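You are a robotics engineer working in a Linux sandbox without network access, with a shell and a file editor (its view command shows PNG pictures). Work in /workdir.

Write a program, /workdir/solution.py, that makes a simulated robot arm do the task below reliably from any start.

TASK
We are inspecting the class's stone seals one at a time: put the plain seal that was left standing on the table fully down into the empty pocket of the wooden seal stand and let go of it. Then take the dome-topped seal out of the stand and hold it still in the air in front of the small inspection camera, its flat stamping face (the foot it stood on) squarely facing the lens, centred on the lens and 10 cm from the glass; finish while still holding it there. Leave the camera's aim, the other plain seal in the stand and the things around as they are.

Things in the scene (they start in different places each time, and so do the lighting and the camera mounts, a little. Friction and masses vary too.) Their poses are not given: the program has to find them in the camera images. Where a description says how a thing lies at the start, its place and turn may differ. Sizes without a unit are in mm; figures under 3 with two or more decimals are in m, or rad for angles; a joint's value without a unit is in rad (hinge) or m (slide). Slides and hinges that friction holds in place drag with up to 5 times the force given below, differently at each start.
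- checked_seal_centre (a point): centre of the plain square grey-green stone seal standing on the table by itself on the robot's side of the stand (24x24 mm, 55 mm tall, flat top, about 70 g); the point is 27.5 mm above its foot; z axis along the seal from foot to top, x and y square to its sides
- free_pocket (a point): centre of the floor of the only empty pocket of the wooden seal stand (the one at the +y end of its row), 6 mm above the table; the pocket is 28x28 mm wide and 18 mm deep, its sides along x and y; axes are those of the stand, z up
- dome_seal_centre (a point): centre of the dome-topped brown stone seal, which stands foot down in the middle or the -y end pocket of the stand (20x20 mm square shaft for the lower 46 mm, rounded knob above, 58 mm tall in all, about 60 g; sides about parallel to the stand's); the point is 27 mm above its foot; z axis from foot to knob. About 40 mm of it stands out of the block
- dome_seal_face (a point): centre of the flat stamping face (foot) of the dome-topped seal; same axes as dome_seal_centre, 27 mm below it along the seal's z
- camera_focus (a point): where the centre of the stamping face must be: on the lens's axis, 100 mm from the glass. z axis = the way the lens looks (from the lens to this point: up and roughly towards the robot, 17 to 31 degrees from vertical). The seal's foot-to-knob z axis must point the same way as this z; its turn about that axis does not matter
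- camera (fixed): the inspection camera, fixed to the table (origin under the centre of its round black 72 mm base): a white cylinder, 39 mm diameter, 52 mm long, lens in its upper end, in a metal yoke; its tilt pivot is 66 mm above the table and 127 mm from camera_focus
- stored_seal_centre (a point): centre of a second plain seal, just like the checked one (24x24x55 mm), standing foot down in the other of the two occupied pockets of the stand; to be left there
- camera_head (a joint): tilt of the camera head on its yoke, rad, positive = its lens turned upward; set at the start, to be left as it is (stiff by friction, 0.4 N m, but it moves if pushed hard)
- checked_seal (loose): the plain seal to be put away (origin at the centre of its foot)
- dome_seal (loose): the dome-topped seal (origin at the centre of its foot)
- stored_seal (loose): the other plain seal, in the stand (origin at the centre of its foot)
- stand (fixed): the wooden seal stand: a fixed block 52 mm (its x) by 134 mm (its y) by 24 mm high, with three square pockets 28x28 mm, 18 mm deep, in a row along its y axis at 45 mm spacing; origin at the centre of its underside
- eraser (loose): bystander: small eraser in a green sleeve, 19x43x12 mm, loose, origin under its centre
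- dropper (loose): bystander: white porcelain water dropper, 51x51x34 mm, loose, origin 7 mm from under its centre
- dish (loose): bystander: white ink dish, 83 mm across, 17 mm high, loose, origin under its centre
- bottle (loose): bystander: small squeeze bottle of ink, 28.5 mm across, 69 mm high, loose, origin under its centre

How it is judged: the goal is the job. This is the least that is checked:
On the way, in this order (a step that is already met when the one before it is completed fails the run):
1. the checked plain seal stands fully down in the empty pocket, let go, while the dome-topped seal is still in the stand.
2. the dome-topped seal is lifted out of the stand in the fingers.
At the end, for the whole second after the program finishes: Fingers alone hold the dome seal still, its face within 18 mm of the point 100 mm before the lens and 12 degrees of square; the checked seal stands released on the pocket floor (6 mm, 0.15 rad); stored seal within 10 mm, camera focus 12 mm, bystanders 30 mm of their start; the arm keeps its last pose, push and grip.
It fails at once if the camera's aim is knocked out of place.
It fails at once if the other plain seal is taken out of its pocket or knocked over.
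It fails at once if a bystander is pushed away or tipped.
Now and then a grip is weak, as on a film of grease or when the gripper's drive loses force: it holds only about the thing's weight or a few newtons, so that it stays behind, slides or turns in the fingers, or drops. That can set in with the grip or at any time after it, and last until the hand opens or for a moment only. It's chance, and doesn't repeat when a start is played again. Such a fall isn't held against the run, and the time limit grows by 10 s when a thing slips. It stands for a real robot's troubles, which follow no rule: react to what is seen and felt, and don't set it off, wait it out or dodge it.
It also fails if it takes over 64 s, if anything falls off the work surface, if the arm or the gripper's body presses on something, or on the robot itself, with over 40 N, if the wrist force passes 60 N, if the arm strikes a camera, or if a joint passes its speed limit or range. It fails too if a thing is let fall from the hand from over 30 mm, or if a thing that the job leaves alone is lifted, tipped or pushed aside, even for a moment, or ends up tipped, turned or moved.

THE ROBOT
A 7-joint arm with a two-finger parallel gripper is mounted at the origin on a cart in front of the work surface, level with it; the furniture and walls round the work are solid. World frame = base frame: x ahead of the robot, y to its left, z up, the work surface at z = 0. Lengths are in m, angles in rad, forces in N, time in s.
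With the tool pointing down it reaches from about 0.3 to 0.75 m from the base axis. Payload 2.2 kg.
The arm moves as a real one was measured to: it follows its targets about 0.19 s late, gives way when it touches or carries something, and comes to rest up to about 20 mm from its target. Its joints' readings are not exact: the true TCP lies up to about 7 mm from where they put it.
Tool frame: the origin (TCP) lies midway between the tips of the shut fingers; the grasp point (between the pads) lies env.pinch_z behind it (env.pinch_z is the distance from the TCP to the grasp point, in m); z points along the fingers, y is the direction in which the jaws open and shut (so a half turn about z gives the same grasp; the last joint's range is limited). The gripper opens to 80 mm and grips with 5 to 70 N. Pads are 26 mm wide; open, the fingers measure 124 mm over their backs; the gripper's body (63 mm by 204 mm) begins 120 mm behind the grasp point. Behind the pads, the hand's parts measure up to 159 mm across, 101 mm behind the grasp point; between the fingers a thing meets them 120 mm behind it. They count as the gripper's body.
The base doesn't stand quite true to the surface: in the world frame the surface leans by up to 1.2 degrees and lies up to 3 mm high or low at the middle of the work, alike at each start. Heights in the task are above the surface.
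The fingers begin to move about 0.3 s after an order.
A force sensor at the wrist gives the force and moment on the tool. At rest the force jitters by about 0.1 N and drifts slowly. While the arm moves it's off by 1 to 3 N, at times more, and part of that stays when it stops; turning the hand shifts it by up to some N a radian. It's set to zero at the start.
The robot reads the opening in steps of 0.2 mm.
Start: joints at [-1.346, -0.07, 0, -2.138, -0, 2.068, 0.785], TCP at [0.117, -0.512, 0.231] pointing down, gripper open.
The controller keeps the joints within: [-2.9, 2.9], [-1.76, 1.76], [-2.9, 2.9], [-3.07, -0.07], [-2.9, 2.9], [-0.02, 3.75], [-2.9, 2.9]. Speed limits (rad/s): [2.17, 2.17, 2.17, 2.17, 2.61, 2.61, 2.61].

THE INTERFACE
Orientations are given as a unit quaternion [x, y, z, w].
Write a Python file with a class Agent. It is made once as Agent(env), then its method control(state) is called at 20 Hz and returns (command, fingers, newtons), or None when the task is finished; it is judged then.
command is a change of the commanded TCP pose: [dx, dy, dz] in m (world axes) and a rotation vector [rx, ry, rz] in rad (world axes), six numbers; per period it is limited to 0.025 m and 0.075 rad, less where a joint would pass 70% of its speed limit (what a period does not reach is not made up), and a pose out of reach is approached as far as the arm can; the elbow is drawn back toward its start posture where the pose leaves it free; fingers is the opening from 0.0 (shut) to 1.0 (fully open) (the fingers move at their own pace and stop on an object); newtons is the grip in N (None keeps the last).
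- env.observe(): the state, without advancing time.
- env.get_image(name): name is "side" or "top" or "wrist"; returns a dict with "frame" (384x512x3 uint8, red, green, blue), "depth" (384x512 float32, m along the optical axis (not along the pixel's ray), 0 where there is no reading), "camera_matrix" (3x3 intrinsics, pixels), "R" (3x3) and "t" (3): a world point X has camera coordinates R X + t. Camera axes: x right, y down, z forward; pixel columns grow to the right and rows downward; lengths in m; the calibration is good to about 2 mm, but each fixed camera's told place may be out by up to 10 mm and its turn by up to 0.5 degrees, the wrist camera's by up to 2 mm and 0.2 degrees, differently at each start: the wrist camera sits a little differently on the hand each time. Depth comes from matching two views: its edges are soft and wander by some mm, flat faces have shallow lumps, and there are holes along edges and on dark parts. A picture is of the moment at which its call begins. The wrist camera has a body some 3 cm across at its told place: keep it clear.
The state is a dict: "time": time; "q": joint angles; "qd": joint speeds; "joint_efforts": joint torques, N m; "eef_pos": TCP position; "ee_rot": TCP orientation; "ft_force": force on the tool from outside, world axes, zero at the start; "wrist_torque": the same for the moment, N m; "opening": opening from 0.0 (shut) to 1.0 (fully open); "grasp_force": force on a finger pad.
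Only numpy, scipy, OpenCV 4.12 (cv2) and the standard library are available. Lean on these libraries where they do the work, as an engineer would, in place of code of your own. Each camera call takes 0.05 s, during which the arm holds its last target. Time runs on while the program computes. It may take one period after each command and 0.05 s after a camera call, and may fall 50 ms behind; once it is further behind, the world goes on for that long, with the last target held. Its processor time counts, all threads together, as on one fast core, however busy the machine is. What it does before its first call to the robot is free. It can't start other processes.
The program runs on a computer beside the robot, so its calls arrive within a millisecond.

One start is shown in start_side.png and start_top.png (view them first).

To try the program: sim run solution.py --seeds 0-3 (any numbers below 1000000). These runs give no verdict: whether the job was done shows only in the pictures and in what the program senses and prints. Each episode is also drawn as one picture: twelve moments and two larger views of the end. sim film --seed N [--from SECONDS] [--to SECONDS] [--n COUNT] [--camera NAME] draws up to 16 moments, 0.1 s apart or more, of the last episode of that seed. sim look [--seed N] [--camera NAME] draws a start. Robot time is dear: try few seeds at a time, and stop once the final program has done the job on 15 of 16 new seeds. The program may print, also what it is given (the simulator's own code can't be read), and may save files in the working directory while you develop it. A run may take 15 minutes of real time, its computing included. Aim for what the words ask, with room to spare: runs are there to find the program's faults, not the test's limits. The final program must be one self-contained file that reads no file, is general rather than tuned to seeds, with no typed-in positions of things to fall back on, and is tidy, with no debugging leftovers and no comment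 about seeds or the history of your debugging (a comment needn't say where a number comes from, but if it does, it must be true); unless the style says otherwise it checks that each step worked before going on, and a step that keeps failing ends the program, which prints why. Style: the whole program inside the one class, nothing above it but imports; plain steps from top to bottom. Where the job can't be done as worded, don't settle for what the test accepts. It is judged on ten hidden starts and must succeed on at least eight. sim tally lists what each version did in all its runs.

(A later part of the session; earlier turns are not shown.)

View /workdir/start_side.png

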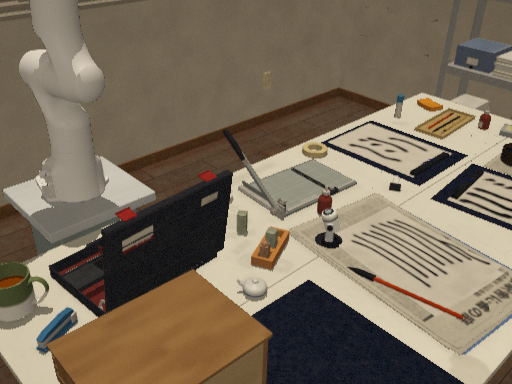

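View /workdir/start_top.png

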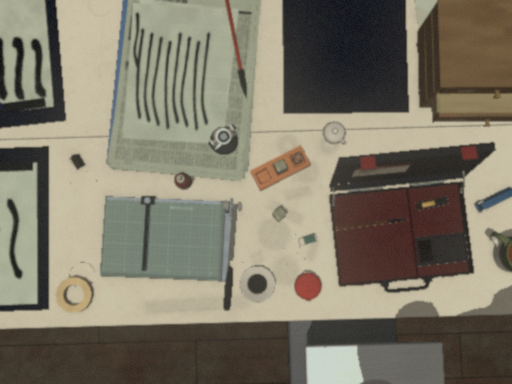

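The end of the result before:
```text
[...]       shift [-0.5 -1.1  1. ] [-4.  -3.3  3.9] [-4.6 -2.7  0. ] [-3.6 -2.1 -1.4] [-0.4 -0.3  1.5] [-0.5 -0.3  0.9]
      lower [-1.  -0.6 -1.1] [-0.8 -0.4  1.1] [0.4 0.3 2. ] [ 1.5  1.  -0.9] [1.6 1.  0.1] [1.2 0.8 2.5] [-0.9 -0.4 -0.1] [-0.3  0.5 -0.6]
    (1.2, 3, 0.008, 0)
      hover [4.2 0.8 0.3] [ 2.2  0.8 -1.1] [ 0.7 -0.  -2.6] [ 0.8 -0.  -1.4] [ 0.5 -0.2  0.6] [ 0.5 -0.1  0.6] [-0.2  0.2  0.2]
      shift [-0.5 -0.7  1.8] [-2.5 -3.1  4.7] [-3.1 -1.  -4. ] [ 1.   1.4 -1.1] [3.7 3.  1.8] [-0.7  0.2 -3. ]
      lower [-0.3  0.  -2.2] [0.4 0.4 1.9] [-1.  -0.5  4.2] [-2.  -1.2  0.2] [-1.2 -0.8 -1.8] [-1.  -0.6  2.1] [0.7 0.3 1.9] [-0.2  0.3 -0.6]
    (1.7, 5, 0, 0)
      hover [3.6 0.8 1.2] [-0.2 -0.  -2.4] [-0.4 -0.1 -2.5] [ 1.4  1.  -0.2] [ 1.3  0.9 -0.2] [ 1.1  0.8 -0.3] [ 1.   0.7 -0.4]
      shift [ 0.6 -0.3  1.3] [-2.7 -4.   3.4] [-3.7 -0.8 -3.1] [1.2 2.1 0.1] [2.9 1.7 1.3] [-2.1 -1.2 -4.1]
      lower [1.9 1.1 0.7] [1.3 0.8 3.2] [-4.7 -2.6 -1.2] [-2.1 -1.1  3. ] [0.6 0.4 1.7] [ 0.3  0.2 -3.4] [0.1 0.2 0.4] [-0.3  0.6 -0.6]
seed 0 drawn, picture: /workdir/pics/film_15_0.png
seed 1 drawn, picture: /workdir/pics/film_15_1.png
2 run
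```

```bash
cd /workdir; cp solution.py dev/v1_solution.py; python3 - <<'E'
s=open('solution.py').read()
head='''import itertools
from collections import deque
from types import SimpleNamespace

import cv2
import numpy as np
from scipy.optimize import least_squares
from scipy.spatial import cKDTree
from scipy.spatial.transform import Rotation


class Agent:
    """Puts the plain seal away, then shows the dome seal to the inspection camera.

    Poses are 4x4 matrices in the table frame (z = height above the surface).
    A seal's frame is at the centre of its foot; once a grip is chosen, its y axis
    lies along the jaws. The steps are generators that yield one command a period.
    """

    STAND = (0.052, 0.134, 0.024)
    POCKET_WIDTH, POCKET_FLOOR, POCKET_SPACING = 0.028, 0.006, 0.045
    PIVOT_HEIGHT, PIVOT_TO_GLASS, GLASS_TO_FOCUS, HEAD_RADIUS = 0.066, 0.027, 0.100, 0.0195
    FULL_OPENING, SPARE_OPENING, GRIP_NEWTONS = 0.080, 0.024, 40.0
    PERIOD = 0.05
    OVERVIEW_HEIGHT = 0.35
    CELL = 0.0015
    TRIES = 5

    class Failure(Exception):
        """The job cannot be done."""

    class Mishap(Exception):
        """A step went wrong, but may be tried again."""

    def __init__(self, env):
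        cv2.setNumThreads(1)
        self.env = env
        self.state = env.observe()
        # pinch: height of the grasp point above the foot; pose: where it was last seen at rest.
        self.plain = SimpleNamespace(name="plain seal", width=0.024, shaft=0.055, height=0.055, pinch=0.043)
        self.dome = SimpleNamespace(name="dome seal", width=0.020, shaft=0.046, height=0.058, pinch=0.042)
        self.held = None
        self.table = np.eye(4)
        self.sent = self.hand()
        self.goals = deque([self.hand()] * 6, maxlen=6)
        self.trim, self.push = np.zeros(6), np.zeros(6)
        self.gap = self.FULL_OPENING
        self.steps = self.job()

    def control(self, state):
        self.state = state
        try:
            return next(self.steps, None)
        except (self.Failure, self.Mishap) as why:
            self.say(f"giving up: {why}")
            return None

    def say(self, text):
        print(f"{self.state['time']:5.1f} s  {text}")

    # ------------------------------------------------------------------ the job

    def job(self):
        yield from self.survey()
        yield from self.persist(self.plain, self.put_plain_seal_away)
        yield from self.persist(self.dome, self.show_dome_seal)

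    def survey(self):
        """Fly over the stand and find the table, the stand, the seals and the camera."""
        overhead = self.look("top")
        rough = self.find_stand_roughly(overhead)
        # A quarter turn puts the wrist camera on the side of the stand's free end.
        self.overview = self.pose(rough + [-0.03, 0.03, self.OVERVIEW_HEIGHT], yaw=np.pi / 2, roll=np.pi)
        yield from self.swing(self.overview)
        self.level(self.look(), rough)
        view = self.look()
        self.overview = view.hand
        self.stand = self.find_stand(view, rough)
        self.dome.home = self.find_dome_pocket(view)
        self.dome.pose = self.fit_resting(view, self.dome, self.dome.home)
        self.plain.home = self.plain.pose = self.find_plain_on_table(view)
        self.lens = self.find_lens(view)
        if self.lens is None:
            raise self.Failure("the inspection camera's lens is not in view")
        self.map_surroundings(view, overhead, self.stand[:3, 3] - rough)

    def persist(self, seal, step):
        """Do a step with a seal; after a mishap, get the seal standing again and repeat."""
        for attempt in range(self.TRIES):
            try:
                if attempt:
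                    yield from self.recover(seal)
                return (yield from step(seal))
            except self.Mishap as why:
                self.say(f"{seal.name}: {why}")
        raise self.Failure(f"the {seal.name} went wrong {self.TRIES} times")

    def put_plain_seal_away(self, seal):
        if not self.is_seated(seal.pose, self.pocket(1)):
            yield from self.pick(seal, self.upright_grip(seal))
            yield from self.put_in_pocket(seal, self.pocket(1))
            if not self.is_seated(seal.pose, self.pocket(1)):
                raise self.Mishap("it does not stand on the pocket's floor")
        self.say("the plain seal stands in its pocket")

    def show_dome_seal(self, seal):
        yield from self.pick(seal, self.upright_grip(seal))
        clear = self.shifted(self.goal(), 0.06)
        yield from self.carry(seal, self.move(clear, self.at_focus()), firmly=True)
        for _ in range(self.TRIES):
            yield from self.carry(seal, self.settle(0.002, 1.0), firmly=True)
            yield from self.carry(seal, self.wait(0.3), firmly=True)
            view = self.look()
            crept = self.update_held(view, seal)
            self.refresh_lens(view)
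            face = self.inv(self.lens) @ view.hand @ self.held
            miss = np.linalg.norm(face[:3, 3] - [0, 0, self.GLASS_TO_FOCUS])
            slant = np.arccos(min(face[2, 2], 1.0))
            if miss < 0.004 and slant < 0.05 and not crept:
                self.say(f"the dome seal faces the lens, {miss * 1000:.1f} mm and {np.degrees(slant):.1f} degrees off")
                return
            yield from self.carry(seal, self.move(self.at_focus()), firmly=True)
        raise self.Mishap("it does not stay still before the lens")

    # ----------------------------------------------------------------- handling

    def pick(self, seal, grip):
        """Grip a resting seal and lift its foot clear of the stand's top."""
        self.gap = seal.width + self.SPARE_OPENING
        yield from self.travel(self.shifted(seal.pose @ grip, 0.05))
        view = self.look()
        seal.pose = self.fit_resting(view, seal, seal.pose)
        if self.agreement(view, seal, seal.pose) < 0.5:
            raise self.Mishap("it is not where it was seen")
        grasp = seal.pose @ grip
        yield from self.move(grasp, speed=0.07)
        yield from self.settle(0.002, 0.8)
        yield from self.fingers(0.0)
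        self.held = self.inv(grip)
        try:
            yield from self.carry(seal, self.move(self.shifted(self.goal(), 0.040), speed=0.06), firmly=True)
            yield from self.carry(seal, self.wait(0.15), firmly=True)
            if self.update_held(self.look(), seal, slack=2.0):
                raise self.Mishap("it slid in the fingers as it was lifted")
        except self.Mishap:
            if self.is_holding(seal):
                yield from self.carry(seal, self.lower(grasp))
                yield from self.release(seal)
            raise

    def put_in_pocket(self, seal, pocket):
        """Stand the held seal in a pocket, with the jaws across the row of pockets."""
        seat = self.inv(self.stand) @ pocket @ self.pose(yaw=np.pi / 2)
        depth = self.STAND[2] - self.POCKET_FLOOR
        for _ in range(self.TRIES):
            above = self.shifted(self.stand @ seat @ self.inv(self.held), depth + 0.024)
            yield from self.carry(seal, self.travel(above))
            view = self.look()
            self.update_held(view, seal)
            self.stand = self.fit_stand(view, self.stand)
            seated = self.stand @ seat @ self.inv(self.held)
            yield from self.carry(seal, self.lower(seated))
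            view = self.look()
            self.update_held(view, seal)
            if self.is_seated(view.hand @ self.held, self.stand @ seat):
                return (yield from self.release(seal))
            self.say(f"{seal.name}: it stopped short of the pocket's floor")
        raise self.Mishap("it does not go into the pocket")

    def put_on_table(self, seal, place):
        yield from self.carry(seal, self.travel(self.shifted(place @ self.inv(self.held), 0.03)))
        self.update_held(self.look(), seal)
        yield from self.carry(seal, self.lower(place @ self.inv(self.held)))
        yield from self.release(seal)

    def release(self, seal):
        """Let go, rise off the seal and see how it rests."""
        seal.pose, self.held = self.hand() @ self.held, None
        yield from self.fingers(seal.width + self.SPARE_OPENING)
        yield from self.move(self.shifted(self.goal(), 0.06))
        yield from self.wait(0.2)
        view = self.look()
        seal.pose = self.fit_resting(view, seal, self.at_rest(seal.pose))
        if self.agreement(view, seal, seal.pose) < 0.5:
            raise self.Mishap("it did not stay as it was put down")

    def is_holding(self, seal):
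        return self.held is not None and abs(self.opening() - seal.width + 0.001) < 0.005

    def carry(self, seal, motion, firmly=False):
        """Make a motion, breaking it off if the seal is lost (or, firmly, if the grip fades)."""
        for command in motion:
            yield command
            if not self.is_holding(seal):
                self.held = None
                raise self.Mishap("it is not between the fingers")
            if firmly and self.state["grasp_force"] < 0.4 * self.GRIP_NEWTONS:
                raise self.Mishap("the grip has gone weak")

    def update_held(self, view, seal, slack=1.0):
        """Measure the seal's pose in the hand again; returns whether it has shifted."""
        held = self.find_in_hand(view, seal)
        if held is None:
            raise self.Mishap("it is not seen in the fingers")
        change, self.held = self.offset(self.held, held), held
        return np.linalg.norm(change[:3]) > 0.003 * slack or np.linalg.norm(change[3:]) > 0.07 * slack

    def is_seated(self, pose, pocket):
        within = self.inv(pocket) @ pose
        return (abs(within[:3, 3]) < [0.007, 0.007, 0.004]).all() and within[2, 2] > np.cos(0.12)

    # ----------------------------------------------------------------- recovery

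    def recover(self, seal):
        """Get a seal that has slipped standing again, out of the hand and at a known pose."""
        if self.is_holding(seal):
            yield from self.wait(0.25)
            self.update_held(self.look(), seal)
            if seal is self.dome:
                yield from self.put_in_pocket(seal, seal.home)
            else:
                yield from self.put_on_table(seal, self.plan_spot(seal, self.inv(self.held), lying=False)[1])
            return
        self.held, self.gap = None, self.FULL_OPENING
        yield from self.wait(0.4)
        view = self.look()
        if self.agreement(view, seal, self.fit_resting(view, seal, seal.pose)) < 0.7:
            yield from self.search(seal)
        for _ in range(2):
            if seal.pose[2, 2] < np.cos(0.6):
                yield from self.stand_up(seal)

    def search(self, seal):
        """Find a fallen seal from above, then make out how it lies from close by."""
        yield from self.travel(self.overview)
        seal.pose = self.find_fallen(self.look(), seal, self.stand[:3, 3], 0.3)
        middle = self.apply(seal.pose, np.array([0, 0, seal.height / 2]))
        yield from self.travel(self.pose([middle[0], middle[1] - 0.02, 0.15], yaw=np.pi / 2, roll=np.pi))
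        seal.pose = self.find_fallen(self.look(), seal, middle, 0.05)
        self.say(f"{seal.name}: found, {np.degrees(np.arccos(seal.pose[2, 2])):.0f} degrees from upright")

    def stand_up(self, seal):
        """Take a lying seal with the hand leaning towards its top and stand it on the table.

        If there is no room to lean, it is first laid down somewhere that has room.
        """
        middle = seal.height / 2
        leaning = np.pi / 4 - np.arcsin(seal.pose[2, 2])
        room, grip = self.choose_grip(seal, middle + 0.012, [np.pi / 2 - leaning - np.arcsin(seal.pose[2, 2])])
        lying = room < 0.6
        if lying:
            room, grip = self.choose_grip(seal, middle, [np.arccos(seal.pose[2, 2])])
        if room < 0.0:
            raise self.Failure(f"the {seal.name} lies where the fingers cannot get at it")
        room, place = self.plan_spot(seal, grip, lying)
        if room < 0.3:
            raise self.Failure(f"there is no room to stand the {seal.name} up")
        yield from self.pick(seal, grip)
        yield from self.put_on_table(seal, place)

    # ----------------------------------------------------------------- planning

    def pocket(self, index):
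        """Floor of a pocket; index 1 is the free one, 0 the middle, -1 the far end."""
        return self.stand @ self.pose([0, index * self.POCKET_SPACING, self.POCKET_FLOOR])

    def at_focus(self):
        """The hand's pose that shows the held seal to the lens with the least turning."""
        axis = self.lens[:3, 2]
        now = (self.goal() @ self.held)[:3, :3]
        target = self.pose(self.lens[:3, 3] + self.GLASS_TO_FOCUS * axis)
        target[:3, :3] = Rotation.align_vectors([axis], [now[:, 2]])[0].as_matrix() @ now
        return target @ self.inv(self.held)

    def at_rest(self, pose):
        """The pose that a seal rocks into when let go: upright, or level if it is lying."""
        axis = 2 if pose[2, 2] > 0.7 else 0
        up = [0, 0, np.sign(pose[2, axis])]
        return self.moved(pose, np.r_[0, 0, 0, Rotation.align_vectors([up], [pose[:3, axis]])[0].as_rotvec()])

    def grip(self, height, lean):
        """The hand's pose in the seal's frame; a positive lean is towards the wrist camera."""
        return self.pose([0, 0, height], pitch=lean, roll=np.pi) @ self.pose([0, 0, self.env.pinch_z])

    def upright_grip(self, seal):
        room, grip = self.choose_grip(seal, seal.pinch, [0.0, 0.12, 0.24])
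        if room < 0.0:
            raise self.Failure(f"there is no room to grip the {seal.name}")
        return grip

    def choose_grip(self, seal, height, leans):
        """The roomiest grip with little turning and leaning; turns the seal's frame to suit."""
        options = []
        for side, lean, way in itertools.product(range(4), leans, (1, -1)):
            frame = seal.pose @ self.pose(yaw=side * np.pi / 2)
            grip = self.grip(height, lean * way)
            # The fingertips stay above the table, and the jaws about level.
            sunk = 0.004 + 0.011 * abs((frame @ grip)[2, 0]) - (frame @ grip)[2, 3]
            grip = grip @ self.pose([0, 0, min(sunk, 0) - sunk])
            if abs(frame[2, 1]) < 0.5 and (frame @ grip)[2, 2] < -0.5:
                options.append((frame, grip, 0.4 * lean + 0.05 * (way < 0)))
        if not options:
            return -1.0, None
        hands = np.array([frame @ grip for frame, grip, _ in options])
        rooms = self.room(hands, seal.width + self.SPARE_OPENING)
        best = np.argmax(rooms + 0.3 * hands[:, 1, 0] - [cost for _, _, cost in options])
        seal.pose = options[best][0]
        return rooms[best], options[best][1]

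    def plan_spot(self, seal, grip, lying):
        """A bare place to put the seal down with this grip, and the room the hand has there."""
        grid = np.mgrid[-0.12:0.121:0.02, -0.12:0.121:0.02, 0:1].reshape(3, -1).T + self.plain.home[:3, 3]
        spots = grid[self.obstacles.query(grid + [0, 0, 0.01])[0] > 0.045]
        spots = spots[self.scene.query(spots)[0] < 0.004]
        if not len(spots):
            return -1.0, None
        if lying:
            way = np.sign(-grip[0, 2])
            attitude = self.pose([way * seal.height / 2, 0, seal.width / 2], pitch=-way * np.pi / 2)
            grips = [grip, self.grip(seal.height / 2 + 0.012, way * np.pi / 4)]
        else:
            attitude, grips = np.eye(4), [grip, self.grip(seal.pinch, 0.0)]
        turns = np.array([self.pose(yaw=yaw) @ attitude for yaw in np.arange(0, 6.2, np.pi / 8)])
        places = np.tile(turns, (len(spots), 1, 1))
        places[:, :3, 3] += np.repeat(spots, len(turns), axis=0)
        rooms = np.min([self.room(places @ each, seal.width + self.SPARE_OPENING) for each in grips], axis=0)
        distance = np.linalg.norm(places[:, :2, 3] - seal.pose[:2, 3], axis=1)
        best = np.argmax(rooms + 0.15 * (places @ grip)[:, 1, 0] - 0.5 * distance)
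        return rooms[best], places[best]

    def room(self, hands, gap):
        """For each pose of the hand: 1 if it has ample room, below 0 if it collides or is out of reach."""
        # Spheres that stand for the hand: centre, radius and the clearance wanted round it.
        spheres = [(0, y, z, 0.036, 0.03) for y in np.linspace(-0.078, 0.078, 7) for z in (-0.165, -0.195)]
        spheres += [(0, y, -0.118, 0.020, 0.02) for y in (-0.062, -0.035, 0.035, 0.062)]
        spheres += [(0, 0, -0.25, 0.055, 0.03), (0, 0, -0.32, 0.075, 0.03), (0.08, 0.015, -0.19, 0.03, 0.03)]
        for x, side, back in itertools.product((-0.006, 0.006), (-1, 1), (0.008, 0.02, 0.035, 0.055, 0.08)):
            radius = 0.0015 + 0.21 * back
            spheres.append((x, side * (gap / 2 + radius), -back, radius, 0.006))
        spheres = np.array(spheres)
        centres = spheres[:, :3] @ hands[:, :3, :3].transpose(0, 2, 1) + hands[:, None, :3, 3]
        distance = self.obstacles.query(centres, distance_upper_bound=0.11)[0]
        rooms = np.minimum((distance - spheres[:, 3]) / spheres[:, 4], 1.0).min(axis=1)
        stretch = np.linalg.norm(hands[:, :3, 3] - 0.32 * hands[:, :3, 2] - [0, 0, 0.333], axis=1)
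        yaw = self.angles(hands)[:, 0]
        return np.where((stretch > 0.38) & (stretch < 0.80) & (yaw > -0.5) & (yaw < 3.1), rooms, -1.0)

    # ------------------------------------------------------------------- motion

    def hand(self):
        """The measured pose of the TCP."""
        pose = np.eye(4)
        pose[:3, :3] = Rotation.from_quat(self.state["ee_rot"]).as_matrix()
        pose[:3, 3] = self.state["eef_pos"]
        return self.inv(self.table) @ pose

    def goal(self):
        return self.inv(self.table) @ self.goals[-1]

    def opening(self):
        return self.state["opening"] * self.FULL_OPENING

    def command(self, goal=None):
        """One period's command: towards a goal with PI feedback against the joints'
        friction, or, without a goal, just as before."""
        if goal is None:
            self.goals.append(self.goals[-1])
        else:
            # The arm runs four periods behind its goals.
            error = self.offset(self.table @ self.hand(), self.goals[-4])
            pace = self.offset(self.goals[0], self.goals[-1]) / (5 * self.PERIOD)
            if np.linalg.norm(pace[:3]) < 0.035 and np.linalg.norm(pace[3:]) < 0.1:
                rate = [3.5, 3.5, 2.5, 1.5, 1.5, 1.5] * self.limited(error, 0.003, 0.02)
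                self.trim = self.limited(self.trim + rate * self.PERIOD, 0.02, 0.05)
            else:
                self.trim *= 0.8
            self.push = [1.0, 1.0, 0.5, 0.4, 0.4, 0.4] * self.limited(error, 0.01, 0.02)
            self.goals.append(self.table @ goal)
        step = self.offset(self.sent, self.moved(self.goals[-1], self.trim + self.push))
        step /= max(1.0, np.linalg.norm(step[:3]) / 0.025, np.linalg.norm(step[3:]) / 0.075)
        self.sent = self.moved(self.sent, step)
        return step, self.gap / self.FULL_OPENING, self.GRIP_NEWTONS

    def wait(self, seconds):
        for _ in range(round(seconds / self.PERIOD)):
            yield self.command()

    def follow(self, path, seconds):
        """Run along path(0..1), easing in and out."""
        count = int(np.ceil(seconds / self.PERIOD))
        for i in range(1, count + 1):
            yield self.command(path((1 - np.cos(np.pi * i / count)) / 2))

    def move(self, *targets, speed=0.2):
        """Move through the targets without stopping on the way."""
        poses = [self.goal(), *targets]
        ways = [self.offset(start, end) for start, end in zip(poses, targets)]
        spans = [max(np.linalg.norm(way[:3]) / speed, np.linalg.norm(way[3:]) / 0.8, 1e-3) for way in ways]
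        times = np.r_[0, np.cumsum(spans)]

        def path(share):
            progress = np.interp(share * times[-1], times, np.arange(len(times)))
            leg = min(int(progress), len(spans) - 1)
            return self.blend(poses[leg], poses[leg + 1], progress - leg)

        yield from self.follow(path, times[-1] + 0.25)

    def travel(self, target):
        """Go to a pose by the lowest way that keeps the hand and its load clear of things."""
        start = self.goal()
        best = (-np.inf, None)
        for height in (0.0, 0.10, 0.15, 0.22, 0.30):
            ends = [self.shifted(end, max(height - end[2, 3], 0)) for end in (start, target)]
            way = np.array([self.blend(*ends, share) for share in np.linspace(0, 1, 13)])
            rooms = self.room(way, self.gap)
            tips = way if self.held is None else way @ self.held
            rooms = np.minimum(rooms, (self.obstacles.query(tips[:, :3, 3])[0] - 0.008) / 0.008)
            room = min(rooms[1:-1].min(), self.room(np.array([start, target]), self.gap).min(), 0.8)
            if room > best[0] + 0.05:
                best = (room, [ends[0], *way[3::3]])
        yield from self.move(*best[1], target)
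        yield from self.settle(0.004, 0.6)
        error = self.offset(self.hand(), target)
        if np.linalg.norm(error[:3]) > 0.02 or np.linalg.norm(error[3:]) > 0.08:
            # The controller has cut some commands short: start afresh from where the arm is.
            self.sent = self.table @ self.hand()
            self.goals.extend([self.sent] * self.goals.maxlen)
            self.trim, self.push = np.zeros(6), np.zeros(6)
            raise self.Mishap("the hand did not get where it was sent")

    def swing(self, target):
        """Rise and circle the base to a pose with the tool pointing down."""
        def polar(pose):
            x, y, z = pose[:3, 3]
            return np.array([np.hypot(x, y), np.arctan2(y, x), z, self.angles(pose)[0]])

        def path(share):
            radius, bearing, _, yaw = start + (end - start) * share
            z = start[2] + (end[2] - start[2]) * (1 - (1 - share) ** 5)
            return self.pose([radius * np.cos(bearing), radius * np.sin(bearing), z], yaw=yaw, roll=np.pi)

        start, end = polar(self.goal()), polar(target)
        yield from self.follow(path, 3.6)
        yield from self.wait(0.4)

    def settle(self, tolerance, seconds):
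        """Close in on the goal until the hand has stayed near it, or the time is up."""
        near = 0
        for _ in range(round(seconds / self.PERIOD)):
            yield self.command(self.goal())
            near = near + 1 if np.linalg.norm((self.hand() - self.goal())[:3, 3]) < tolerance else 0
            if near == 3:
                return

    def lower(self, target):
        """Line up over the target and sink steadily until something is touched, at most to just below it."""
        start, rest = self.goal(), self.state["ft_force"][2]
        stride, bottom = 0.02 * self.PERIOD, target[2, 3] - 0.005
        for i in range(1, int(max(start[2, 3] - bottom, 0) / stride) + 7):
            goal = self.blend(start, target, min(i / 6, 1.0))
            goal[2, 3] = max(start[2, 3] - i * stride, bottom)
            yield self.command(goal)
            if i > 6 and self.state["ft_force"][2] - rest > 3.5:
                break
        goal = self.goal()
        goal[2, 3] = self.hand()[2, 3]
        self.goals.extend([self.table @ goal] * self.goals.maxlen)
        yield from self.wait(0.25)

    def fingers(self, gap):
        """Open or shut the fingers and wait until they have stopped."""
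        self.gap = gap
        yield from self.wait(0.4)
        for _ in range(20):
            before = self.opening()
            yield from self.wait(0.1)
            if abs(self.opening() - before) < 0.0003:
                return

'''
s=head+s[s.index("    # --------------------------------------------------------------- perception"):]
def sub(a,b,new):
    global s
    i=s.index(a);j=s.index(b,i);s=s[:i]+new+s[j:]
sub("    def sample(","    def find_plain_on_table",'''    def seen_at(self, view, points):
        """What the picture shows in the direction of these points: points and colours."""
        columns, rows = np.round(self.project(view, points)).astype(int).T
        rows, columns = rows.clip(0, view.depth.shape[0] - 1), columns.clip(0, view.depth.shape[1] - 1)
        return view.points[rows, columns], view.colour[rows, columns].astype(float)

    def sample(self, view, place, radius):
        """Median point and colour seen in the direction of a small patch."""
        patch = np.mgrid[-1:1:9j, -1:1:9j, 0:1].reshape(3, -1).T * radius
        points, colours = self.seen_at(view, self.apply(place, patch))
        points = points[np.isfinite(points[:, 2])]
        return np.median(points, axis=0) if len(points) else np.full(3, np.inf), np.median(colours, axis=0)

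    def find_dome_pocket(self, view):
        """Of the two stored seals the dome seal is the browner."""
        def brownness(pocket):
            red, green, _ = self.sample(view, self.shifted(pocket, 0.052), 0.005)[1]
            return red / green
        return max([self.pocket(0), self.pocket(-1)], key=brownness)

''')
s=s.replace("fill = [np.median(self.sample(view, end @ self.pose(end_pocket))[0][:, 2]) for end in ends]","fill = [self.sample(view, end @ self.pose(end_pocket), 0.008)[0][2] for end in ends]")
s=s.replace("seal = self.PLAIN","seal = self.plain").replace("self.fit_standing(view, seal, where)","self.fit_resting(view, seal, where)")
s=s.replace("def find_lens_roughly(self, view):","def find_lens(self, view):")
sub("        if score < 0.2:","    # ------------------------------------------------------------ model fitting",'''        centre = self.sample(view, self.pose([*places[row, column], height]), 0.005)[0]
        face = view.points[np.linalg.norm(view.points - centre, axis=2) < 0.011]
        if score < 0.2 or len(face) < 30:
            return None
        normal = np.linalg.svd(face - face.mean(axis=0), full_matrices=False)[2][2]
        normal *= np.sign(normal[2])
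        lens = self.pose(centre, yaw=np.arctan2(normal[1], normal[0]), pitch=np.arccos(normal[2]))
        return self.fit_lens(view, self.fit_lens(view, lens))

    def refresh_lens(self, view):
        """Take the lens's pose from a closer view, provided that it shows the same lens."""
        lens = self.find_lens(view)
        if lens is not None:
            within = self.inv(self.lens) @ lens
            if np.linalg.norm(within[:3, 3]) < 0.015 and within[2, 2] > np.cos(0.25):
                self.lens = lens

    def map_surroundings(self, wrist, overhead, misplacement):
        """Keep the scene without the two seals to be moved, and its obstacles filled down to the table."""
        near = wrist.points.reshape(-1, 3)
        near = near[(near[:, 2] < wrist.hand[2, 3] - 0.04) & (near[:, 2] > -0.02)]
        for seal in (self.plain, self.dome):
            near = near[(np.linalg.norm(near[:, :2] - seal.pose[:2, 3], axis=1) > 0.022) | (near[:, 2] < 0.006)]
        self.scene = cKDTree(near, balanced_tree=False)
        far = self.apply(self.inv(self.table), overhead.points.reshape(-1, 3)) + misplacement * [1, 1, 0]
        tops = np.vstack([near[near[:, 2] > 0.009], far[far[:, 2] > 0.11]])
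        tops = tops[np.linalg.norm(tops[:, :2] - self.stand[:2, 3], axis=1) < 0.4]
        tops = tops[np.argsort(-tops[:, 2])]
        tops = tops[np.unique(np.round(tops[:, :2] / 0.004) @ [1, 1000], return_index=True)[1]]
        filled = np.vstack([tops[tops[:, 2] > drop] - [0, 0, drop] for drop in np.arange(0, 0.3, 0.015)])
        self.obstacles = cKDTree(filled, balanced_tree=False)

    def find_in_hand(self, view, seal):
        """The seal's pose in the hand, or None if it is not seen there."""
        points = self.apply(self.inv(view.hand), view.points[::3, ::3].reshape(-1, 3))
        points = points[(abs(points) < [0.05, seal.width / 2 - 0.005, 0.06]).all(axis=1)]
        points = points[self.seal_distance(seal, self.apply(self.inv(self.held), points)) < 0.03]
        if len(points) < 15:
            return None
        points = points[::len(points) // 50 + 1]
        # Between flat pads a seal can only slide along them and turn about the jaws' axis.
        slides = np.mgrid[-0.012:0.0121:0.002, 0:1, -0.020:0.0281:0.002].reshape(3, -1).T
        best = (np.inf, None)
        for turn in np.arange(-0.8, 0.81, 0.1):
            turned = self.pose(pitch=turn) @ self.held
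            local = self.apply(self.inv(turned), points - slides[:, None])
            cost = np.minimum(abs(self.seal_distance(seal, local)), 0.003).mean(axis=1)
            cost += 0.0004 * abs(turn) + 0.01 * np.linalg.norm(slides, axis=1)
            if cost.min() < best[0]:
                best = (cost.min(), self.pose(slides[cost.argmin()]) @ turned)
        pose = self.fit_seal(view, seal, view.hand @ best[1], [0.003, 0.003, 0.003, 0, 0.08, 0])
        return self.inv(view.hand) @ pose if self.agreement(view, seal, pose) > 0.4 else None

    def find_fallen(self, view, seal, centre, reach):
        """The pose of a seal that may lie anyhow: it is what has newly appeared near a place."""
        points = view.points
        fresh = (np.linalg.norm(points[..., :2] - centre[:2], axis=2) < reach)
        fresh &= (points[..., 2] > 0.009) & (points[..., 2] < 0.10)
        new = self.scene.query(points[fresh], distance_upper_bound=0.006)[0] > 0.006
        if seal is self.dome:
            new &= self.seal_distance(self.plain, self.apply(self.inv(self.plain.pose), points[fresh])) > 0.007
        fresh[fresh] = new
        fresh = cv2.morphologyEx(fresh.astype(np.uint8), cv2.MORPH_OPEN, np.ones((4, 4)))
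        count, labels, stats, _ = cv2.connectedComponentsWithStats(fresh)
        best = (0.45, None)
        for label in 1 + np.argsort(-stats[1:, cv2.CC_STAT_AREA])[:3]:
            blob = points[labels == label]
            blob = blob[::len(blob) // 120 + 1]
            for guess in self.guess_poses(seal, blob):
                pose = self.fit_points(seal, blob, guess)
                explained = np.mean(abs(self.seal_distance(seal, self.apply(self.inv(pose), blob))) < 0.0025)
                score = explained * self.agreement(view, seal, pose)
                if score > best[0]:
                    best = (score, pose)
            if best[1] is not None:
                return self.right_way_round(view, seal, best[1])
        raise self.Mishap("it cannot be found")

    def guess_poses(self, seal, blob):
        """Standing, leaning and lying poses that might account for a blob of points."""
        middle, top = blob.mean(axis=0), np.percentile(blob[:, 2], 95)
        along = np.linalg.svd(blob[:, :2] - middle[:2], full_matrices=False)[2][0]
        heading = np.arctan2(along[1], along[0])
        attitudes = [(yaw, 0.0) for yaw in (0.0, 0.5, 1.0)]
        attitudes += [(heading + turn, tilt) for turn in (0, np.pi) for tilt in (0.5, 1.1, np.pi / 2)]
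        for yaw, tilt in attitudes:
            rise = (seal.height * np.cos(tilt) + seal.width * np.sin(tilt)) / 2
            yield self.pose([*middle[:2], top - rise], yaw=yaw, pitch=tilt) @ self.pose([0, 0, -seal.height / 2])

    def right_way_round(self, view, seal, pose):
        return pose

    def agreement(self, view, seal, pose):
        """The share of the pixels within a seal's expected outline that do show its surface."""
        inside = np.mgrid[-1:1:4j, -1:1:4j, 0.1:0.95:12j].reshape(3, -1).T
        inside = self.apply(pose, inside * [seal.width / 2 - 0.003, seal.width / 2 - 0.003, seal.shaft])
        seen = self.seen_at(view, inside)[0]
        hidden = np.linalg.norm(seen - view.eye, axis=1) < np.linalg.norm(inside - view.eye, axis=1) - 0.07
        seen = seen[np.isfinite(seen[:, 2]) & ~hidden]
        hits = abs(self.seal_distance(seal, self.apply(self.inv(pose), seen))) < 0.003
        return hits.sum() / max(len(seen), len(inside) / 2)

''')
sub("    def fit_standing","    def fit_lens",'''    def fit_resting(self, view, seal, guess):
        upright = guess[2, 2] > 0.7
        return self.fit_seal(view, seal, guess, [0.004, 0.004, 0.003, 0.1 * (not upright), 0, 0.1 * upright])

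    def fit_points(self, seal, points, guess):
        """The pose near a guess that best lays the seal's surface on the points."""
        def misfit(change):
            local = self.apply(self.inv(guess @ self.moved(np.eye(4), change)), points)
            return np.r_[self.seal_distance(seal, local) / 0.002, change / ([0.01] * 3 + [0.2] * 3)]
        change = least_squares(misfit, np.zeros(6), loss="soft_l1", x_scale=[0.01] * 3 + [0.2] * 3, max_nfev=12).x
        return guess @ self.moved(np.eye(4), change)

''')
s=s.replace("self.fit([view], guess","self.fit(view, guess").replace("def fit(self, views,","def fit(self, view,")
s=s.replace('''            for view, edge, normal, found in edges:
''','''            if edges:
                edge, normal, found = edges
''').replace('''            if surface:
                parts.append(surface''','''            parts.append(surface''').replace("outline, surface=None","outline, surface")
sub("        x = np.zeros(len(free))","        return posed(x)",'''        cloud = view.points[::2, ::2].reshape(-1, 3)
        cloud = cloud[np.linalg.norm(cloud - guess[:3, 3], axis=1) < 0.07]
        cloud = cloud[(abs(surface(self.apply(self.inv(guess), cloud))) < 0.006) & (cloud[:, 2] > 0.008)]
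        cloud = cloud[::len(cloud) // 150 + 1]
        edges = None
        x = improved(np.zeros(len(free)))
        for spread in (3.0, 2.0, 1.2):
            edges = self.find_edges(view, posed(x), outline, spread)
            x = improved(x)
''')
s=s.replace('''        seen = map_coordinates(view.depth, pixels.T[::-1], order=0, cval=-1.0)
''','''        seen = cv2.remap(view.depth, pixels[None].astype(np.float32), None, cv2.INTER_NEAREST, borderValue=-1)[0]
''')
s=s.replace('"""Pose of the lens glass (z = the way it looks), from all views of it so far."""','"""Pose of the lens glass (z = the way it looks)."""')
sub("    def blend(","    @staticmethod\n    def project",'''    @staticmethod
    def angles(hands):
        """Yaw, pitch and roll of hand poses, unwrapped to suit the range of the last joint."""
        angles = Rotation.from_matrix(hands[..., :3, :3]).as_euler("ZYX")
        lowest = np.array([-2.0, -np.pi, 0.0])
        return (angles - lowest) % (2 * np.pi) + lowest

    def blend(self, start, end, share):
        """A pose of the hand between two others."""
        return self.pose((1 - share) * start[:3, 3] + share * end[:3, 3],
                         *((1 - share) * self.angles(start) + share * self.angles(end)))

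    @staticmethod
    def limited(offset, shift, turn):
        bound = np.repeat([shift, turn], 3)
        return np.clip(offset, -bound, bound)

''')
s=s.replace('''        leaning = np.pi / 4 - np.arcsin(seal.pose[2, 2])
        room, grip = self.choose_grip(seal, middle + 0.012, [np.pi / 2 - leaning - np.arcsin(seal.pose[2, 2])])
''','''        room, grip = self.choose_grip(seal, middle + 0.012, [np.pi / 4])
''')
s=s.replace("room = min(rooms[1:-1].min(), self.room(np.array([start, target]), self.gap).min(), 0.8)","room = min(rooms[1:-1].min(), enough)")
s=s.replace("        best = (-np.inf, None)\n        for height in","        enough = np.clip(self.room(np.array([start, target]), self.gap).min(), 0.4, 0.8)\n        best = (-np.inf, None)\n        for height in")
open('solution.py','w').write(s)

w=open('dev/wrap.py').read()
w=w[:w.index("    def in_hand")]+'''    def find_in_hand(s,view,seal):
        r=super().find_in_hand(view,seal); s.note('held '+seal.name,None if r is None else view.hand@r,'%s open %.1f F %.1f agr %.2f'%(fmt(None if r is None else s.pose(roll=np.pi)@r),s.opening()*1000,s.state['grasp_force'],s.agr)); return r
    def agreement(s,*a): s.agr=super().agreement(*a); return s.agr
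    def fit_stand(s,*a): r=super().fit_stand(*a); s.note('stand',r); return r
    def fit_resting(s,v,seal,*a): r=super().fit_resting(v,seal,*a); s.note('resting '+seal.name,r,fmt(r)+' agr %.2f'%s.agreement(v,seal,r)); return r
    def find_fallen(s,v,seal,*a): r=super().find_fallen(v,seal,*a); s.note('fallen '+seal.name,r,fmt(r)+' axis %s agr %.2f'%(r[:3,2],s.agreement(v,seal,r))); return r
    def find_lens(s,*a):
        T=super().find_lens(*a)
        if T is None: s.say('NO LENS'); return T
        z=T[:3,2]
        s.note('lens',T,'az %.1f tilt %.1f focus %s'%(np.degrees(np.arctan2(z[1],z[0])),np.degrees(np.arccos(z[2])),(T[:3,3]+.1*z)*1000)); return T
    def choose_grip(s,seal,*a):
        r,g=super().choose_grip(seal,*a); s.say('grip %s room %.2f'%(fmt(None if g is None else seal.pose@g),r)); return r,g
    def plan_spot(s,seal,g,lying):
        r,p=super().plan_spot(seal,g,lying); s.say('spot %s lying %s room %.2f'%(fmt(None if p is None else p@g),lying,r)); return r,p
    def lower(s,t):
        o=[];F=s.state['ft_force'].copy()
        for c in super().lower(t):
            yield c; e=(s.hand()-t)[:3,3]*1000
            if len(o)<4 and e[2]<(30,22,18,10)[len(o)]: o.append(e.round(1))
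        s.say('  lower %s end %s F %s'%(' '.join(map(str,o)),e.round(1),(s.state['ft_force']-F).round(1)))
    def fingers(s,g):
        if g==0: s.say('  close err %s'%((s.hand()-s.goal())[:3,3]*1000).round(1))
        yield from super().fingers(g)
'''
open('dev/wrap.py','w').write(w)
E
bash dev/go.sh 0-3
```

```text
seed 0: stopped at 74.00 s: out of time (74.0 s, 0.3 s of it while the program computed)
  peaks (forces smoothed over 0.04 s; joint_speed as a share of its limit): {'wrist_N': 6.68, 'joint_speed': 0.33}
  printed:
      4.1 s  stand [491.3 179.8  -0.1] [2. 0. 0.]
      4.1 s  resting dome seal [492.2 179.6   1.4] [4.6 0.  0. ] agr 1.00
      4.1 s  resting plain seal [398.9 243.   -0.3] [14.6  0.   0. ] agr 0.95
      4.1 s  lens az -154.3 tilt 29.3 focus [626.46 286.36 176.89]
      4.1 s  grip [398.9 243.   23.8] [104.6   0.  180. ] room 1.00
      6.2 s  resting plain seal [401.3 247.5  -0. ] [101.9   0.    0. ] agr 1.00
      7.7 s    close err [-0.6 -0.4 -0.1]
      9.6 s  held plain seal [ -0.1  -1.9 -23.1] [-0.   0.7 -0. ] open 21.7 F 40.0 agr 1.00
     11.0 s  held plain seal [ -0.2  -2.  -23.2] [ 0.   0.8 -0. ] open 21.7 F 40.0 agr 0.99
     11.0 s  stand [493.1 177.1   0.7] [2.3 0.  0. ]
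     12.7 s    lower [-2.9 -2.4 28.7] [-1.1 -1.3 21.3] end [-0.1 -0.1 18.5] F [-0.6 -0.2  2.6]
     12.7 s  held plain seal [  1.7  -1.9 -23.3] [ 0. -1. -0.] open 21.7 F 40.0 agr 1.00
     12.7 s  plain seal: it stopped short of the pocket's floor
     13.6 s  held plain seal [ -0.2  -1.9 -23.1] [ 0.   0.9 -0. ] open 21.7 F 40.0 agr 0.99
     13.6 s  stand [493.1 177.1   1. ] [2.3 0.  0. ]
     15.2 s    lower [ 0.2 -0.8 29.3] [-0.3 -0.7 21.8] end [ 0.7 -0.2 18.2] F [-0.1 -0.9  3.4]
     15.2 s  held plain seal [  1.7  -1.9 -23.4] [-0. -1. -0.] open 21.7 F 40.0 agr 1.00
     15.2 s  plain seal: it stopped short of the pocket's floor
     16.1 s  held plain seal [ -0.3  -1.9 -23.2] [-0.   0.9 -0. ] open 21.7 F 40.0 agr 1.00
     16.1 s  stand [493.1 177.2   0.9] [2.2 0.  0. ]
     17.9 s    lower [ 0.  -1.1 29.2] [-0.1 -0.5 21.4] end [ 0.5 -0.3 18.2] F [-0.9 -0.4  2. ]
     17.9 s  held plain seal [  1.9  -1.9 -23.1] [-0.  -1.1 -0. ] open 21.7 F 40.0 agr 0.99
     17.9 s  plain seal: it stopped short of the pocket's floor
     18.8 s  held plain seal [ -0.3  -1.9 -23.1] [-0.   0.9 -0. ] open 21.7 F 40.0 agr 0.99
     18.8 s  stand [493.1 177.1   0.8] [2.2 0.  0. ]
     20.6 s    lower [-0.1 -0.9 29.3] [-0.  -0.8 21.2] end [ 0.7 -0.1 18.3] F [-0.8 -0.5  5.6]
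     20.6 s  held plain seal [  1.6  -1.9 -23.4] [ 0. -1. -0.] open 21.7 F 40.0 agr 0.99
     20.6 s  plain seal: it stopped short of the pocket's floor
     21.4 s  held plain seal [ -0.3  -1.9 -23.1] [-0.   0.9 -0. ] open 21.7 F 40.0 agr 0.99
     21.4 s  stand [493.1 177.2   0.8] [2.2 0.  0. ]
     23.1 s    lower [-0.  -1.1 29.3] [ 0.  -0.5 21.4] end [ 0.5 -0.3 18.4] F [-0.3 -0.5  2.9]
     23.1 s  held plain seal [  1.8  -2.  -23.2] [ 0.  -1.1 -0. ] open 21.7 F 40.0 agr 1.00
     23.1 s  plain seal: it stopped short of the pocket's floor
     23.1 s  plain seal: it does not go into the pocket
     23.4 s  held plain seal [  1.8  -1.9 -23.3] [-0.  -1.1 -0. ] open 21.7 F 40.0 agr 1.00
     23.4 s  spot [396.9 221.6  23. ] [ 90.    1.1 180. ] lying False room 1.00
     25.4 s  held plain seal [ -0.2  -1.9 -23.1] [-0.   0.9 -0. ] open 21.7 F 40.0 agr 1.00
     27.4 s    lower [ 1.1 -0.6 26.8] [-0.2 -2.  21. ] [-0.2 -0.9 17.1] [-0.3 -0.4  9.9] end [1.  0.4 0.8] F [ 0.1 -0.1  3.3]
     28.9 s  resting plain seal [399.3 223.    0. ] [90.3  0.   0. ] agr 1.00
     28.9 s  grip [399.3 223.   24.1] [ 90.3   0.  180. ] room 1.00
     29.8 s  resting plain seal [399.  222.7   0.3] [88.1  0.   0. ] agr 1.00
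     31.0 s    close err [-0.4 -0.1 -0.7]
     32.9 s  held plain seal [ -0.5  -1.6 -23. ] [-0.   0.8 -0. ] open 21.9 F 40.0 agr 1.00
     34.3 s  held plain seal [ -0.3  -1.8 -23.3] [0.  0.2 0. ] open 21.9 F 40.0 agr 1.00
     34.3 s  stand [493.1 177.2   0.9] [2.2 0.  0. ]
     36.0 s    lower [-3.6 -1.5 28.8] [-2.  -0.9 21.9] end [-0.5 -0.  18.3] F [-0.8 -0.5  2.7]
     36.0 s  held plain seal [ -0.5  -1.8 -23.4] [0.  0.7 0. ] open 21.7 F 40.0 agr 1.00
     36.0 s  plain seal: it stopped short of the pocket's floor
     37.4 s  held plain seal [ -0.3  -1.8 -22.9] [0.  0.7 0. ] open 21.7 F 40.0 agr 0.99
     37.4 s  stand [493.  177.2   0.8] [2.2 0.  0. ]
     39.2 s    lower [ 0.4 -0.8 29.1] [ 0.4 -0.  21.9] end [ 0.9 -0.2 18.6] F [-1.6 -0.7  5.5]
     39.2 s  held plain seal [  1.7  -1.9 -23.4] [ 0.  -1.3  0. ] open 21.7 F 40.0 agr 1.00
     39.2 s  plain seal: it stopped short of the pocket's floor
     40.1 s  held plain seal [ -0.4  -1.9 -23.1] [0.  0.6 0. ] open 21.7 F 40.0 agr 1.00
     40.1 s  stand [493.  177.2   0.9] [2.2 0.  0. ]
     41.8 s    lower [ 0.1 -1.5 29.3] [-0.  -0.5 21.3] end [ 0.3  0.1 18.4] F [-0.5  0.4  3.6]
     41.8 s  held plain seal [  1.5  -1.9 -23.2] [ 0.  -1.1  0. ] open 21.7 F 40.0 agr 0.99
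     41.8 s  plain seal: it stopped short of the pocket's floor
     42.7 s  held plain seal [ -0.5  -1.8 -23.2] [0.  0.7 0. ] open 21.7 F 40.0 agr 1.00
     42.7 s  stand [493.1 177.2   0.9] [2.2 0.  0. ]
     44.4 s    lower [ 0.2 -1.5 28.9] [ 0.1 -0.7 21.9] end [ 0.3  0.1 18.2] F [-1.2 -0.2  3. ]
     44.4 s  held plain seal [  1.   -1.9 -23.2] [-0.  -0.7  0. ] open 21.7 F 40.0 agr 1.00
     44.4 s  plain seal: it stopped short of the pocket's floor
     45.3 s  held plain seal [ -0.4  -1.9 -23. ] [-0.   0.9 -0. ] open 21.7 F 40.0 agr 0.99
     45.3 s  stand [493.1 177.2   0.9] [2.2 0.  0. ]
     47.0 s    lower [-0.3 -2.  28.8] [ 0.3 -1.  21.4] end [ 0.7  0.1 18.4] F [-0.  -0.5  3.9]
     47.0 s  held plain seal [  1.2  -1.9 -23.4] [-0.  -0.9 -0. ] open 21.7 F 40.0 agr 1.00
     47.0 s  plain seal: it stopped short of the pocket's floor
     47.0 s  plain seal: it does not go into the pocket
     47.3 s  held plain seal [  1.2  -1.9 -23.4] [-0.  -0.9 -0. ] open 21.7 F 40.0 agr 1.00
     47.3 s  spot [397.  222.2  23.1] [ 90.    0.9 180. ] lying False room 1.00
     49.2 s  held plain seal [ -0.6  -1.9 -23.1] [-0.  1. -0.] open 21.7 F 40.0 agr 1.00
     51.3 s    lower [ 1.2 -0.4 26.9] [-0.2 -2.  21.2] [-0.4 -1.2 18. ] [-0.3 -0.4  9.9] end [1.  0.5 0.7] F [-0.8 -0.9  5.5]
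     52.9 s  resting plain seal [400.  223.    0.1] [90.2  0.   0. ] agr 1.00
     52.9 s  grip [400.  223.   24.2] [  90.2    0.  -180. ] room 1.00
     53.7 s  resting plain seal [399.3 223.    0.3] [88.2  0.   0. ] agr 1.00
     55.0 s    close err [-0.3 -0.2 -0.6]
     56.8 s    lower [ 0.2  0.7 -0.5] [ 0.2  0.7 -0.5] [ 0.2  0.6 -0.5] [ 0.2  0.6 -0.5] end [ 0.1  0.  -5.4] F [ 0.  -0.   0.6]
     58.4 s  resting plain seal [400.5 222.5   0.1] [86.1  0.   0. ] agr 1.00
     58.4 s  plain seal: the grip has gone weak
     58.8 s  resting plain seal [400.4 222.6   0.5] [86.3  0.   0. ] agr 1.00
     58.8 s  grip [400.5 222.5  24.2] [ 86.1   0.  180. ] room 1.00
     59.3 s  resting plain seal [400.2 222.5   0.3] [86.7  0.   0. ] agr 1.00
     60.5 s    close err [-0.2 -0.3 -0.6]
     62.5 s  held plain seal [ -0.1  -2.  -23.2] [0.  0.6 0. ] open 21.5 F 40.0 agr 1.00
     63.8 s  held plain seal [ -0.2  -1.9 -23.6] [ 0.  -0.2 -0. ] open 21.5 F 40.0 agr 0.99
     63.8 s  stand [493.1 177.2   0.9] [2.2 0.  0. ]
     65.5 s    lower [-4.  -1.4 28.5] [-2.4 -0.7 21.7] [-1.5  0.  17.9] end [-1.1  0.4 18. ] F [-0.6 -0.1  2.9]
     65.5 s  held plain seal [  1.7  -1.9 -23.4] [ 0.  -1.1  0. ] open 21.5 F 40.0 agr 1.00
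     65.5 s  plain seal: it stopped short of the pocket's floor
     66.5 s  held plain seal [ -0.2  -2.  -23.3] [0.  0.5 0. ] open 21.5 F 40.0 agr 1.00
     66.5 s  stand [493.1 177.2   1. ] [2.2 0.  0. ]
     68.2 s    lower [-0.5 -1.6 29.6] [-0.5 -0.9 21.2] end [ 0.7 -0.3 18.2] F [-0.7 -0.7  3.2]
     68.2 s  held plain seal [  1.8  -2.  -23.7] [ 0.  -1.4  0. ] open 21.5 F 40.0 agr 0.98
     68.2 s  plain seal: it stopped short of the pocket's floor
     69.0 s  held plain seal [ -0.2  -1.9 -23.5] [0.  0.6 0. ] open 21.5 F 40.0 agr 1.00
     69.0 s  stand [493.1 177.2   0.9] [2.2 0.  0. ]
     70.8 s    lower [ 0.1 -1.3 29. ] [-0.1 -0.4 21.4] end [ 0.4 -0.1 18.1] F [-0.4 -0.5  3.5]
     70.8 s  held plain seal [  1.7  -2.  -23.4] [ 0.  -1.2  0. ] open 21.5 F 40.0 agr 0.96
     70.8 s  plain seal: it stopped short of the pocket's floor
     71.7 s  held plain seal [ -0.2  -1.9 -23.3] [-0.   0.6  0. ] open 21.5 F 40.0 agr 1.00
     71.7 s  stand [493.1 177.2   0.9] [2.2 0.  0. ]
     73.3 s    lower [ 0.3 -1.7 29. ] [-0.1 -0.3 21.2] end [ 0.2  0.3 18.3] F [-0.9 -0.2  3.8]
     73.3 s  held plain seal [  1.5  -2.  -23.6] [ 0.  -1.1  0. ] open 21.5 F 40.0 agr 0.99
     73.3 s  plain seal: it stopped short of the pocket's floor
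seed 1: ran (13.32 s, 0.28 s of it while the program computed)
  peaks (forces smoothed over 0.04 s; joint_speed as a share of its limit): {'wrist_N': 2.98, 'joint_speed': 0.31}
  printed:
      4.1 s  stand [587.5 182.   -0.4] [-7.6  0.   0. ]
      4.1 s  resting dome seal [581.7 138.3   0.6] [0.8 0.  0. ] agr 0.94
      4.1 s  resting plain seal [495.8 211.5  -0.6] [45.2  0.   0. ] agr 0.97
      4.1 s  lens az -151.4 tilt 25.6 focus [613.37 283.92 178.53]
      4.1 s  grip [495.8 211.5  23.5] [ 45.2   0.  180. ] room 1.00
      6.2 s  resting plain seal [495.3 215.7  -1.3] [45.7  0.   0. ] agr 1.00
      7.4 s    close err [-1.5 -0.5 -0.8]
      9.3 s  held plain seal [ -0.1  -0.1 -23. ] [-0.   0.9  0. ] open 21.7 F 40.0 agr 0.97
      9.7 s  plain seal: it is not between the fingers
     10.1 s  resting plain seal [496.  209.6   1.1] [43.2  0.   0. ] agr 0.26
    Traceback (most recent call last):
      File "/workdir/dev/logged.py", line 922, in control
        try: c=super().control(st)
               ~~~~~~~~~~~~~~~^^^^
      File "/workdir/dev/logged.py", line 53, in control
        return next(self.steps, None)
      File "/workdir/dev/logged.py", line 65, in job
        yield from self.persist(self.plain, self.put_plain_seal_away)
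      File "/workdir/dev/logged.py", line 92, in persist
        yield from self.recover(seal)
      File "/workdir/dev/logged.py", line 228, in recover
        yield from self.search(seal)
      File "/workdir/dev/logged.py", line 236, in search
        seal.pose = self.find_fallen(self.look(), seal, self.stand[:3, 3], 0.3)
                    ~~~~~~~~~~~~~~~~^^^^^^^^^^^^^^^^^^^^^^^^^^^^^^^^^^^^^^^^^^^
      File "/workdir/dev/logged.py", line 936, in find_fallen
        def find_fallen(s,v,seal,*a): r=super().find_fallen(v,seal,*a); s.note('fallen '+seal.name,r,fmt(r)+' axis %s agr %.2f'%(r[:3,2],s.agreement(v,seal,r))); return r
                                        ~~~~~~~~~~~~~~~~~~~^^^^^^^^^^^
      File "/workdir/dev/logged.py", line 680, in find_fallen
        for guess in self.guess_poses(seal, blob):
                     ~~~~~~~~~~~~~~~~^^^^^^^^^^^^
      File "/workdir/dev/logged.py", line 693, in guess_poses
        along = np.linalg.svd(blob[:, :2] - middle[:2], full_matrices=False)[2][0]
                ~~~~~~~~~~~~~^^^^^^^^^^^^^^^^^^^^^^^^^^^^^^^^^^^^^^^^^^^^^^^
    numpy.linalg.LinAlgError: SVD did not converge
    
    /workdir/data/r_249662.pkl
seed 2: ran (31.77 s, 0.38 s of it while the program computed)
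  peaks (forces smoothed over 0.04 s; joint_speed as a share of its limit): {'wrist_N': 4.92, 'joint_speed': 0.36}
  printed:
      4.1 s  stand [525.6 183.5   0.5] [-20.5   0.    0. ]
      4.1 s  resting dome seal [510.3 141.7   2.6] [-19.9   0.    0. ] agr 0.96
      4.1 s  resting plain seal [449.8 185.4   0. ] [34.5  0.   0. ] agr 1.00
      4.1 s  lens az -178.9 tilt 22.6 focus [630.03 315.3  183.26]
      4.1 s  grip [449.8 185.4  24.1] [124.5   0.  180. ] room 1.00
      6.3 s  resting plain seal [451.9 190.5   0.8] [121.4   0.    0. ] agr 1.00
      7.8 s    close err [-0.3  0.2  0.1]
      9.7 s  held plain seal [  0.7  -1.9 -23.4] [-0.  1. -0.] open 21.7 F 40.0 agr 1.00
     11.3 s  held plain seal [  0.7  -1.7 -23.5] [-0.  1. -0.] open 21.7 F 40.0 agr 1.00
     11.3 s  stand [524.7 186.7   1.8] [-20.7   0.    0. ]
     13.8 s    lower [-1.6 -1.1 29.7] [-1.2 -0.5 21.5] [-0.   0.  17.2] [0.9 0.7 9.9] end [1.7 0.9 0.1] F [-0.6 -0.4  4.6]
     13.8 s  held plain seal [  5.2  -4.1 -23.6] [-0.  -5.2  0. ] open 21.7 F 40.0 agr 0.92
     15.4 s  resting plain seal [547.7 232.6   7.1] [76.  0.  0.] agr 0.59
     15.4 s  the plain seal stands in its pocket
     15.4 s  grip [508.8 137.4  26.3] [ 70.1  13.8 180. ] room 0.87
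     16.8 s  resting dome seal [508.7 144.1   5.5] [67.2  0.   0. ] agr 1.00
     17.9 s    close err [-1.2 -0.6 -1. ]
     19.8 s    lower [-0.4 -0.2 -0.9] [-0.4 -0.2 -0.9] [-0.4 -0.2 -0.9] [-0.3 -0.2 -0.9] end [ 0.4  0.5 -4.4] F [-0.3 -0.2 -0.2]
     21.3 s  resting dome seal [509.6 143.8   5.5] [65.7  0.   0. ] agr 1.00
     21.3 s  dome seal: the grip has gone weak
     21.8 s  resting dome seal [509.9 144.    5.7] [66.4  0.   0. ] agr 0.99
     21.8 s  grip [507.7 139.7  29.2] [ 65.7  13.8 180. ] room 1.00
     22.3 s  resting dome seal [509.9 144.    5.8] [66.6  0.   0. ] agr 0.98
     23.5 s    close err [-0.   0.6  0.1]
     25.4 s  held dome seal [ 11.   -1.1 -22.1] [ -0.  -15.5   0. ] open 16.8 F 40.0 agr 0.98
     28.4 s  held dome seal [  7.7  -1.6 -24.5] [-0.  -8.9 -0. ] open 16.8 F 40.0 agr 0.96
     28.4 s  lens az -164.2 tilt 22.6 focus [630.11 308.25 186.92]
     30.3 s  held dome seal [  8.2  -1.6 -24.8] [-0.  -9.4 -0. ] open 16.8 F 40.0 agr 0.98
     30.3 s  lens az -163.2 tilt 23.3 focus [629.08 307.17 184.87]
     30.3 s  the dome seal faces the lens, 3.4 mm and 0.6 degrees off
    /workdir/data/r_257309.pkl
seed 3: ran (28.58 s, 0.33 s of it while the program computed)
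  peaks (forces smoothed over 0.04 s; joint_speed as a share of its limit): {'wrist_N': 5.62, 'joint_speed': 0.44}
  printed:
      4.1 s  stand [505.9 199.7  -0.1] [-23.3   0.    0. ]
      4.1 s  resting dome seal [488.2 158.    1.2] [-30.4   0.    0. ] agr 1.00
      4.1 s  resting plain seal [397.7 141.8   0.2] [44.1  0.   0. ] agr 1.00
      4.1 s  lens az -167.7 tilt 19.2 focus [585.38 335.96 185.33]
      4.1 s  grip [397.7 141.8  24.3] [134.1   0.  180. ] room 1.00
      6.3 s  resting plain seal [399.7 147.4   0.4] [134.2   0.    0. ] agr 1.00
      7.9 s    close err [-0.4  0.1 -0.4]
      9.8 s  held plain seal [  0.7  -1.4 -23.7] [ 0.   0.4 -0. ] open 21.7 F 40.0 agr 0.99
     12.4 s  held plain seal [  0.5  -1.3 -23.7] [ 0.   0.8 -0. ] open 21.7 F 40.0 agr 1.00
     12.4 s  stand [506.4 202.7   1.4] [-23.5   0.    0. ]
     15.0 s    lower [-0.9  0.6 29.3] [ 0.6 -0.8 21.5] [ 0.5  0.1 17.7] [-0.1  0.   9.6] end [0.3 0.2 0.4] F [-2.1 -0.3  5.6]
     15.0 s  held plain seal [  3.9  -1.4 -23.8] [ 0.  -3.5  0. ] open 21.7 F 40.0 agr 1.00
     16.6 s  resting plain seal [524.2 243.6   8.3] [66.2  0.   0. ] agr 1.00
     16.6 s  the plain seal stands in its pocket
     16.6 s  grip [485.9 154.1  24.9] [ 59.6  13.8 180. ] room 0.63
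     17.7 s  resting dome seal [489.4 160.4   4.7] [55.7  0.   0. ] agr 0.97
     19.1 s    close err [ 0.2 -0.4  0.7]
     21.0 s  held dome seal [  8.6  -0.6 -25.6] [ 0.  -9.2 -0. ] open 17.7 F 40.0 agr 0.99
     24.0 s  held dome seal [ 11.6  -1.  -23.7] [  0.  -15.2  -0. ] open 17.7 F 40.0 agr 0.98
     24.0 s  lens az -174.7 tilt 17.6 focus [586.4  342.71 189.51]
     25.8 s  held dome seal [  8.6  -1.2 -23.1] [  0.  -11.6  -0. ] open 17.7 F 40.0 agr 1.00
     25.8 s  lens az -173.0 tilt 16.4 focus [588.85 342.14 190.88]
     27.2 s  held dome seal [  9.5  -1.2 -21.5] [  0.  -13.9  -0. ] open 17.7 F 40.0 agr 0.97
     27.2 s  lens az -173.4 tilt 16.7 focus [588.31 342.4  190.9 ]
     27.2 s  the dome seal faces the lens, 2.1 mm and 1.8 degrees off
    /workdir/data/r_243283.pkl
seed 0 drawn, picture: /workdir/pics/film_19_0.png
seed 1 drawn, picture: /workdir/pics/film_19_1.png
seed 2 drawn, picture: /workdir/pics/film_19_2.png
seed 3 drawn, picture: /workdir/pics/film_19_3.png
4 run
```

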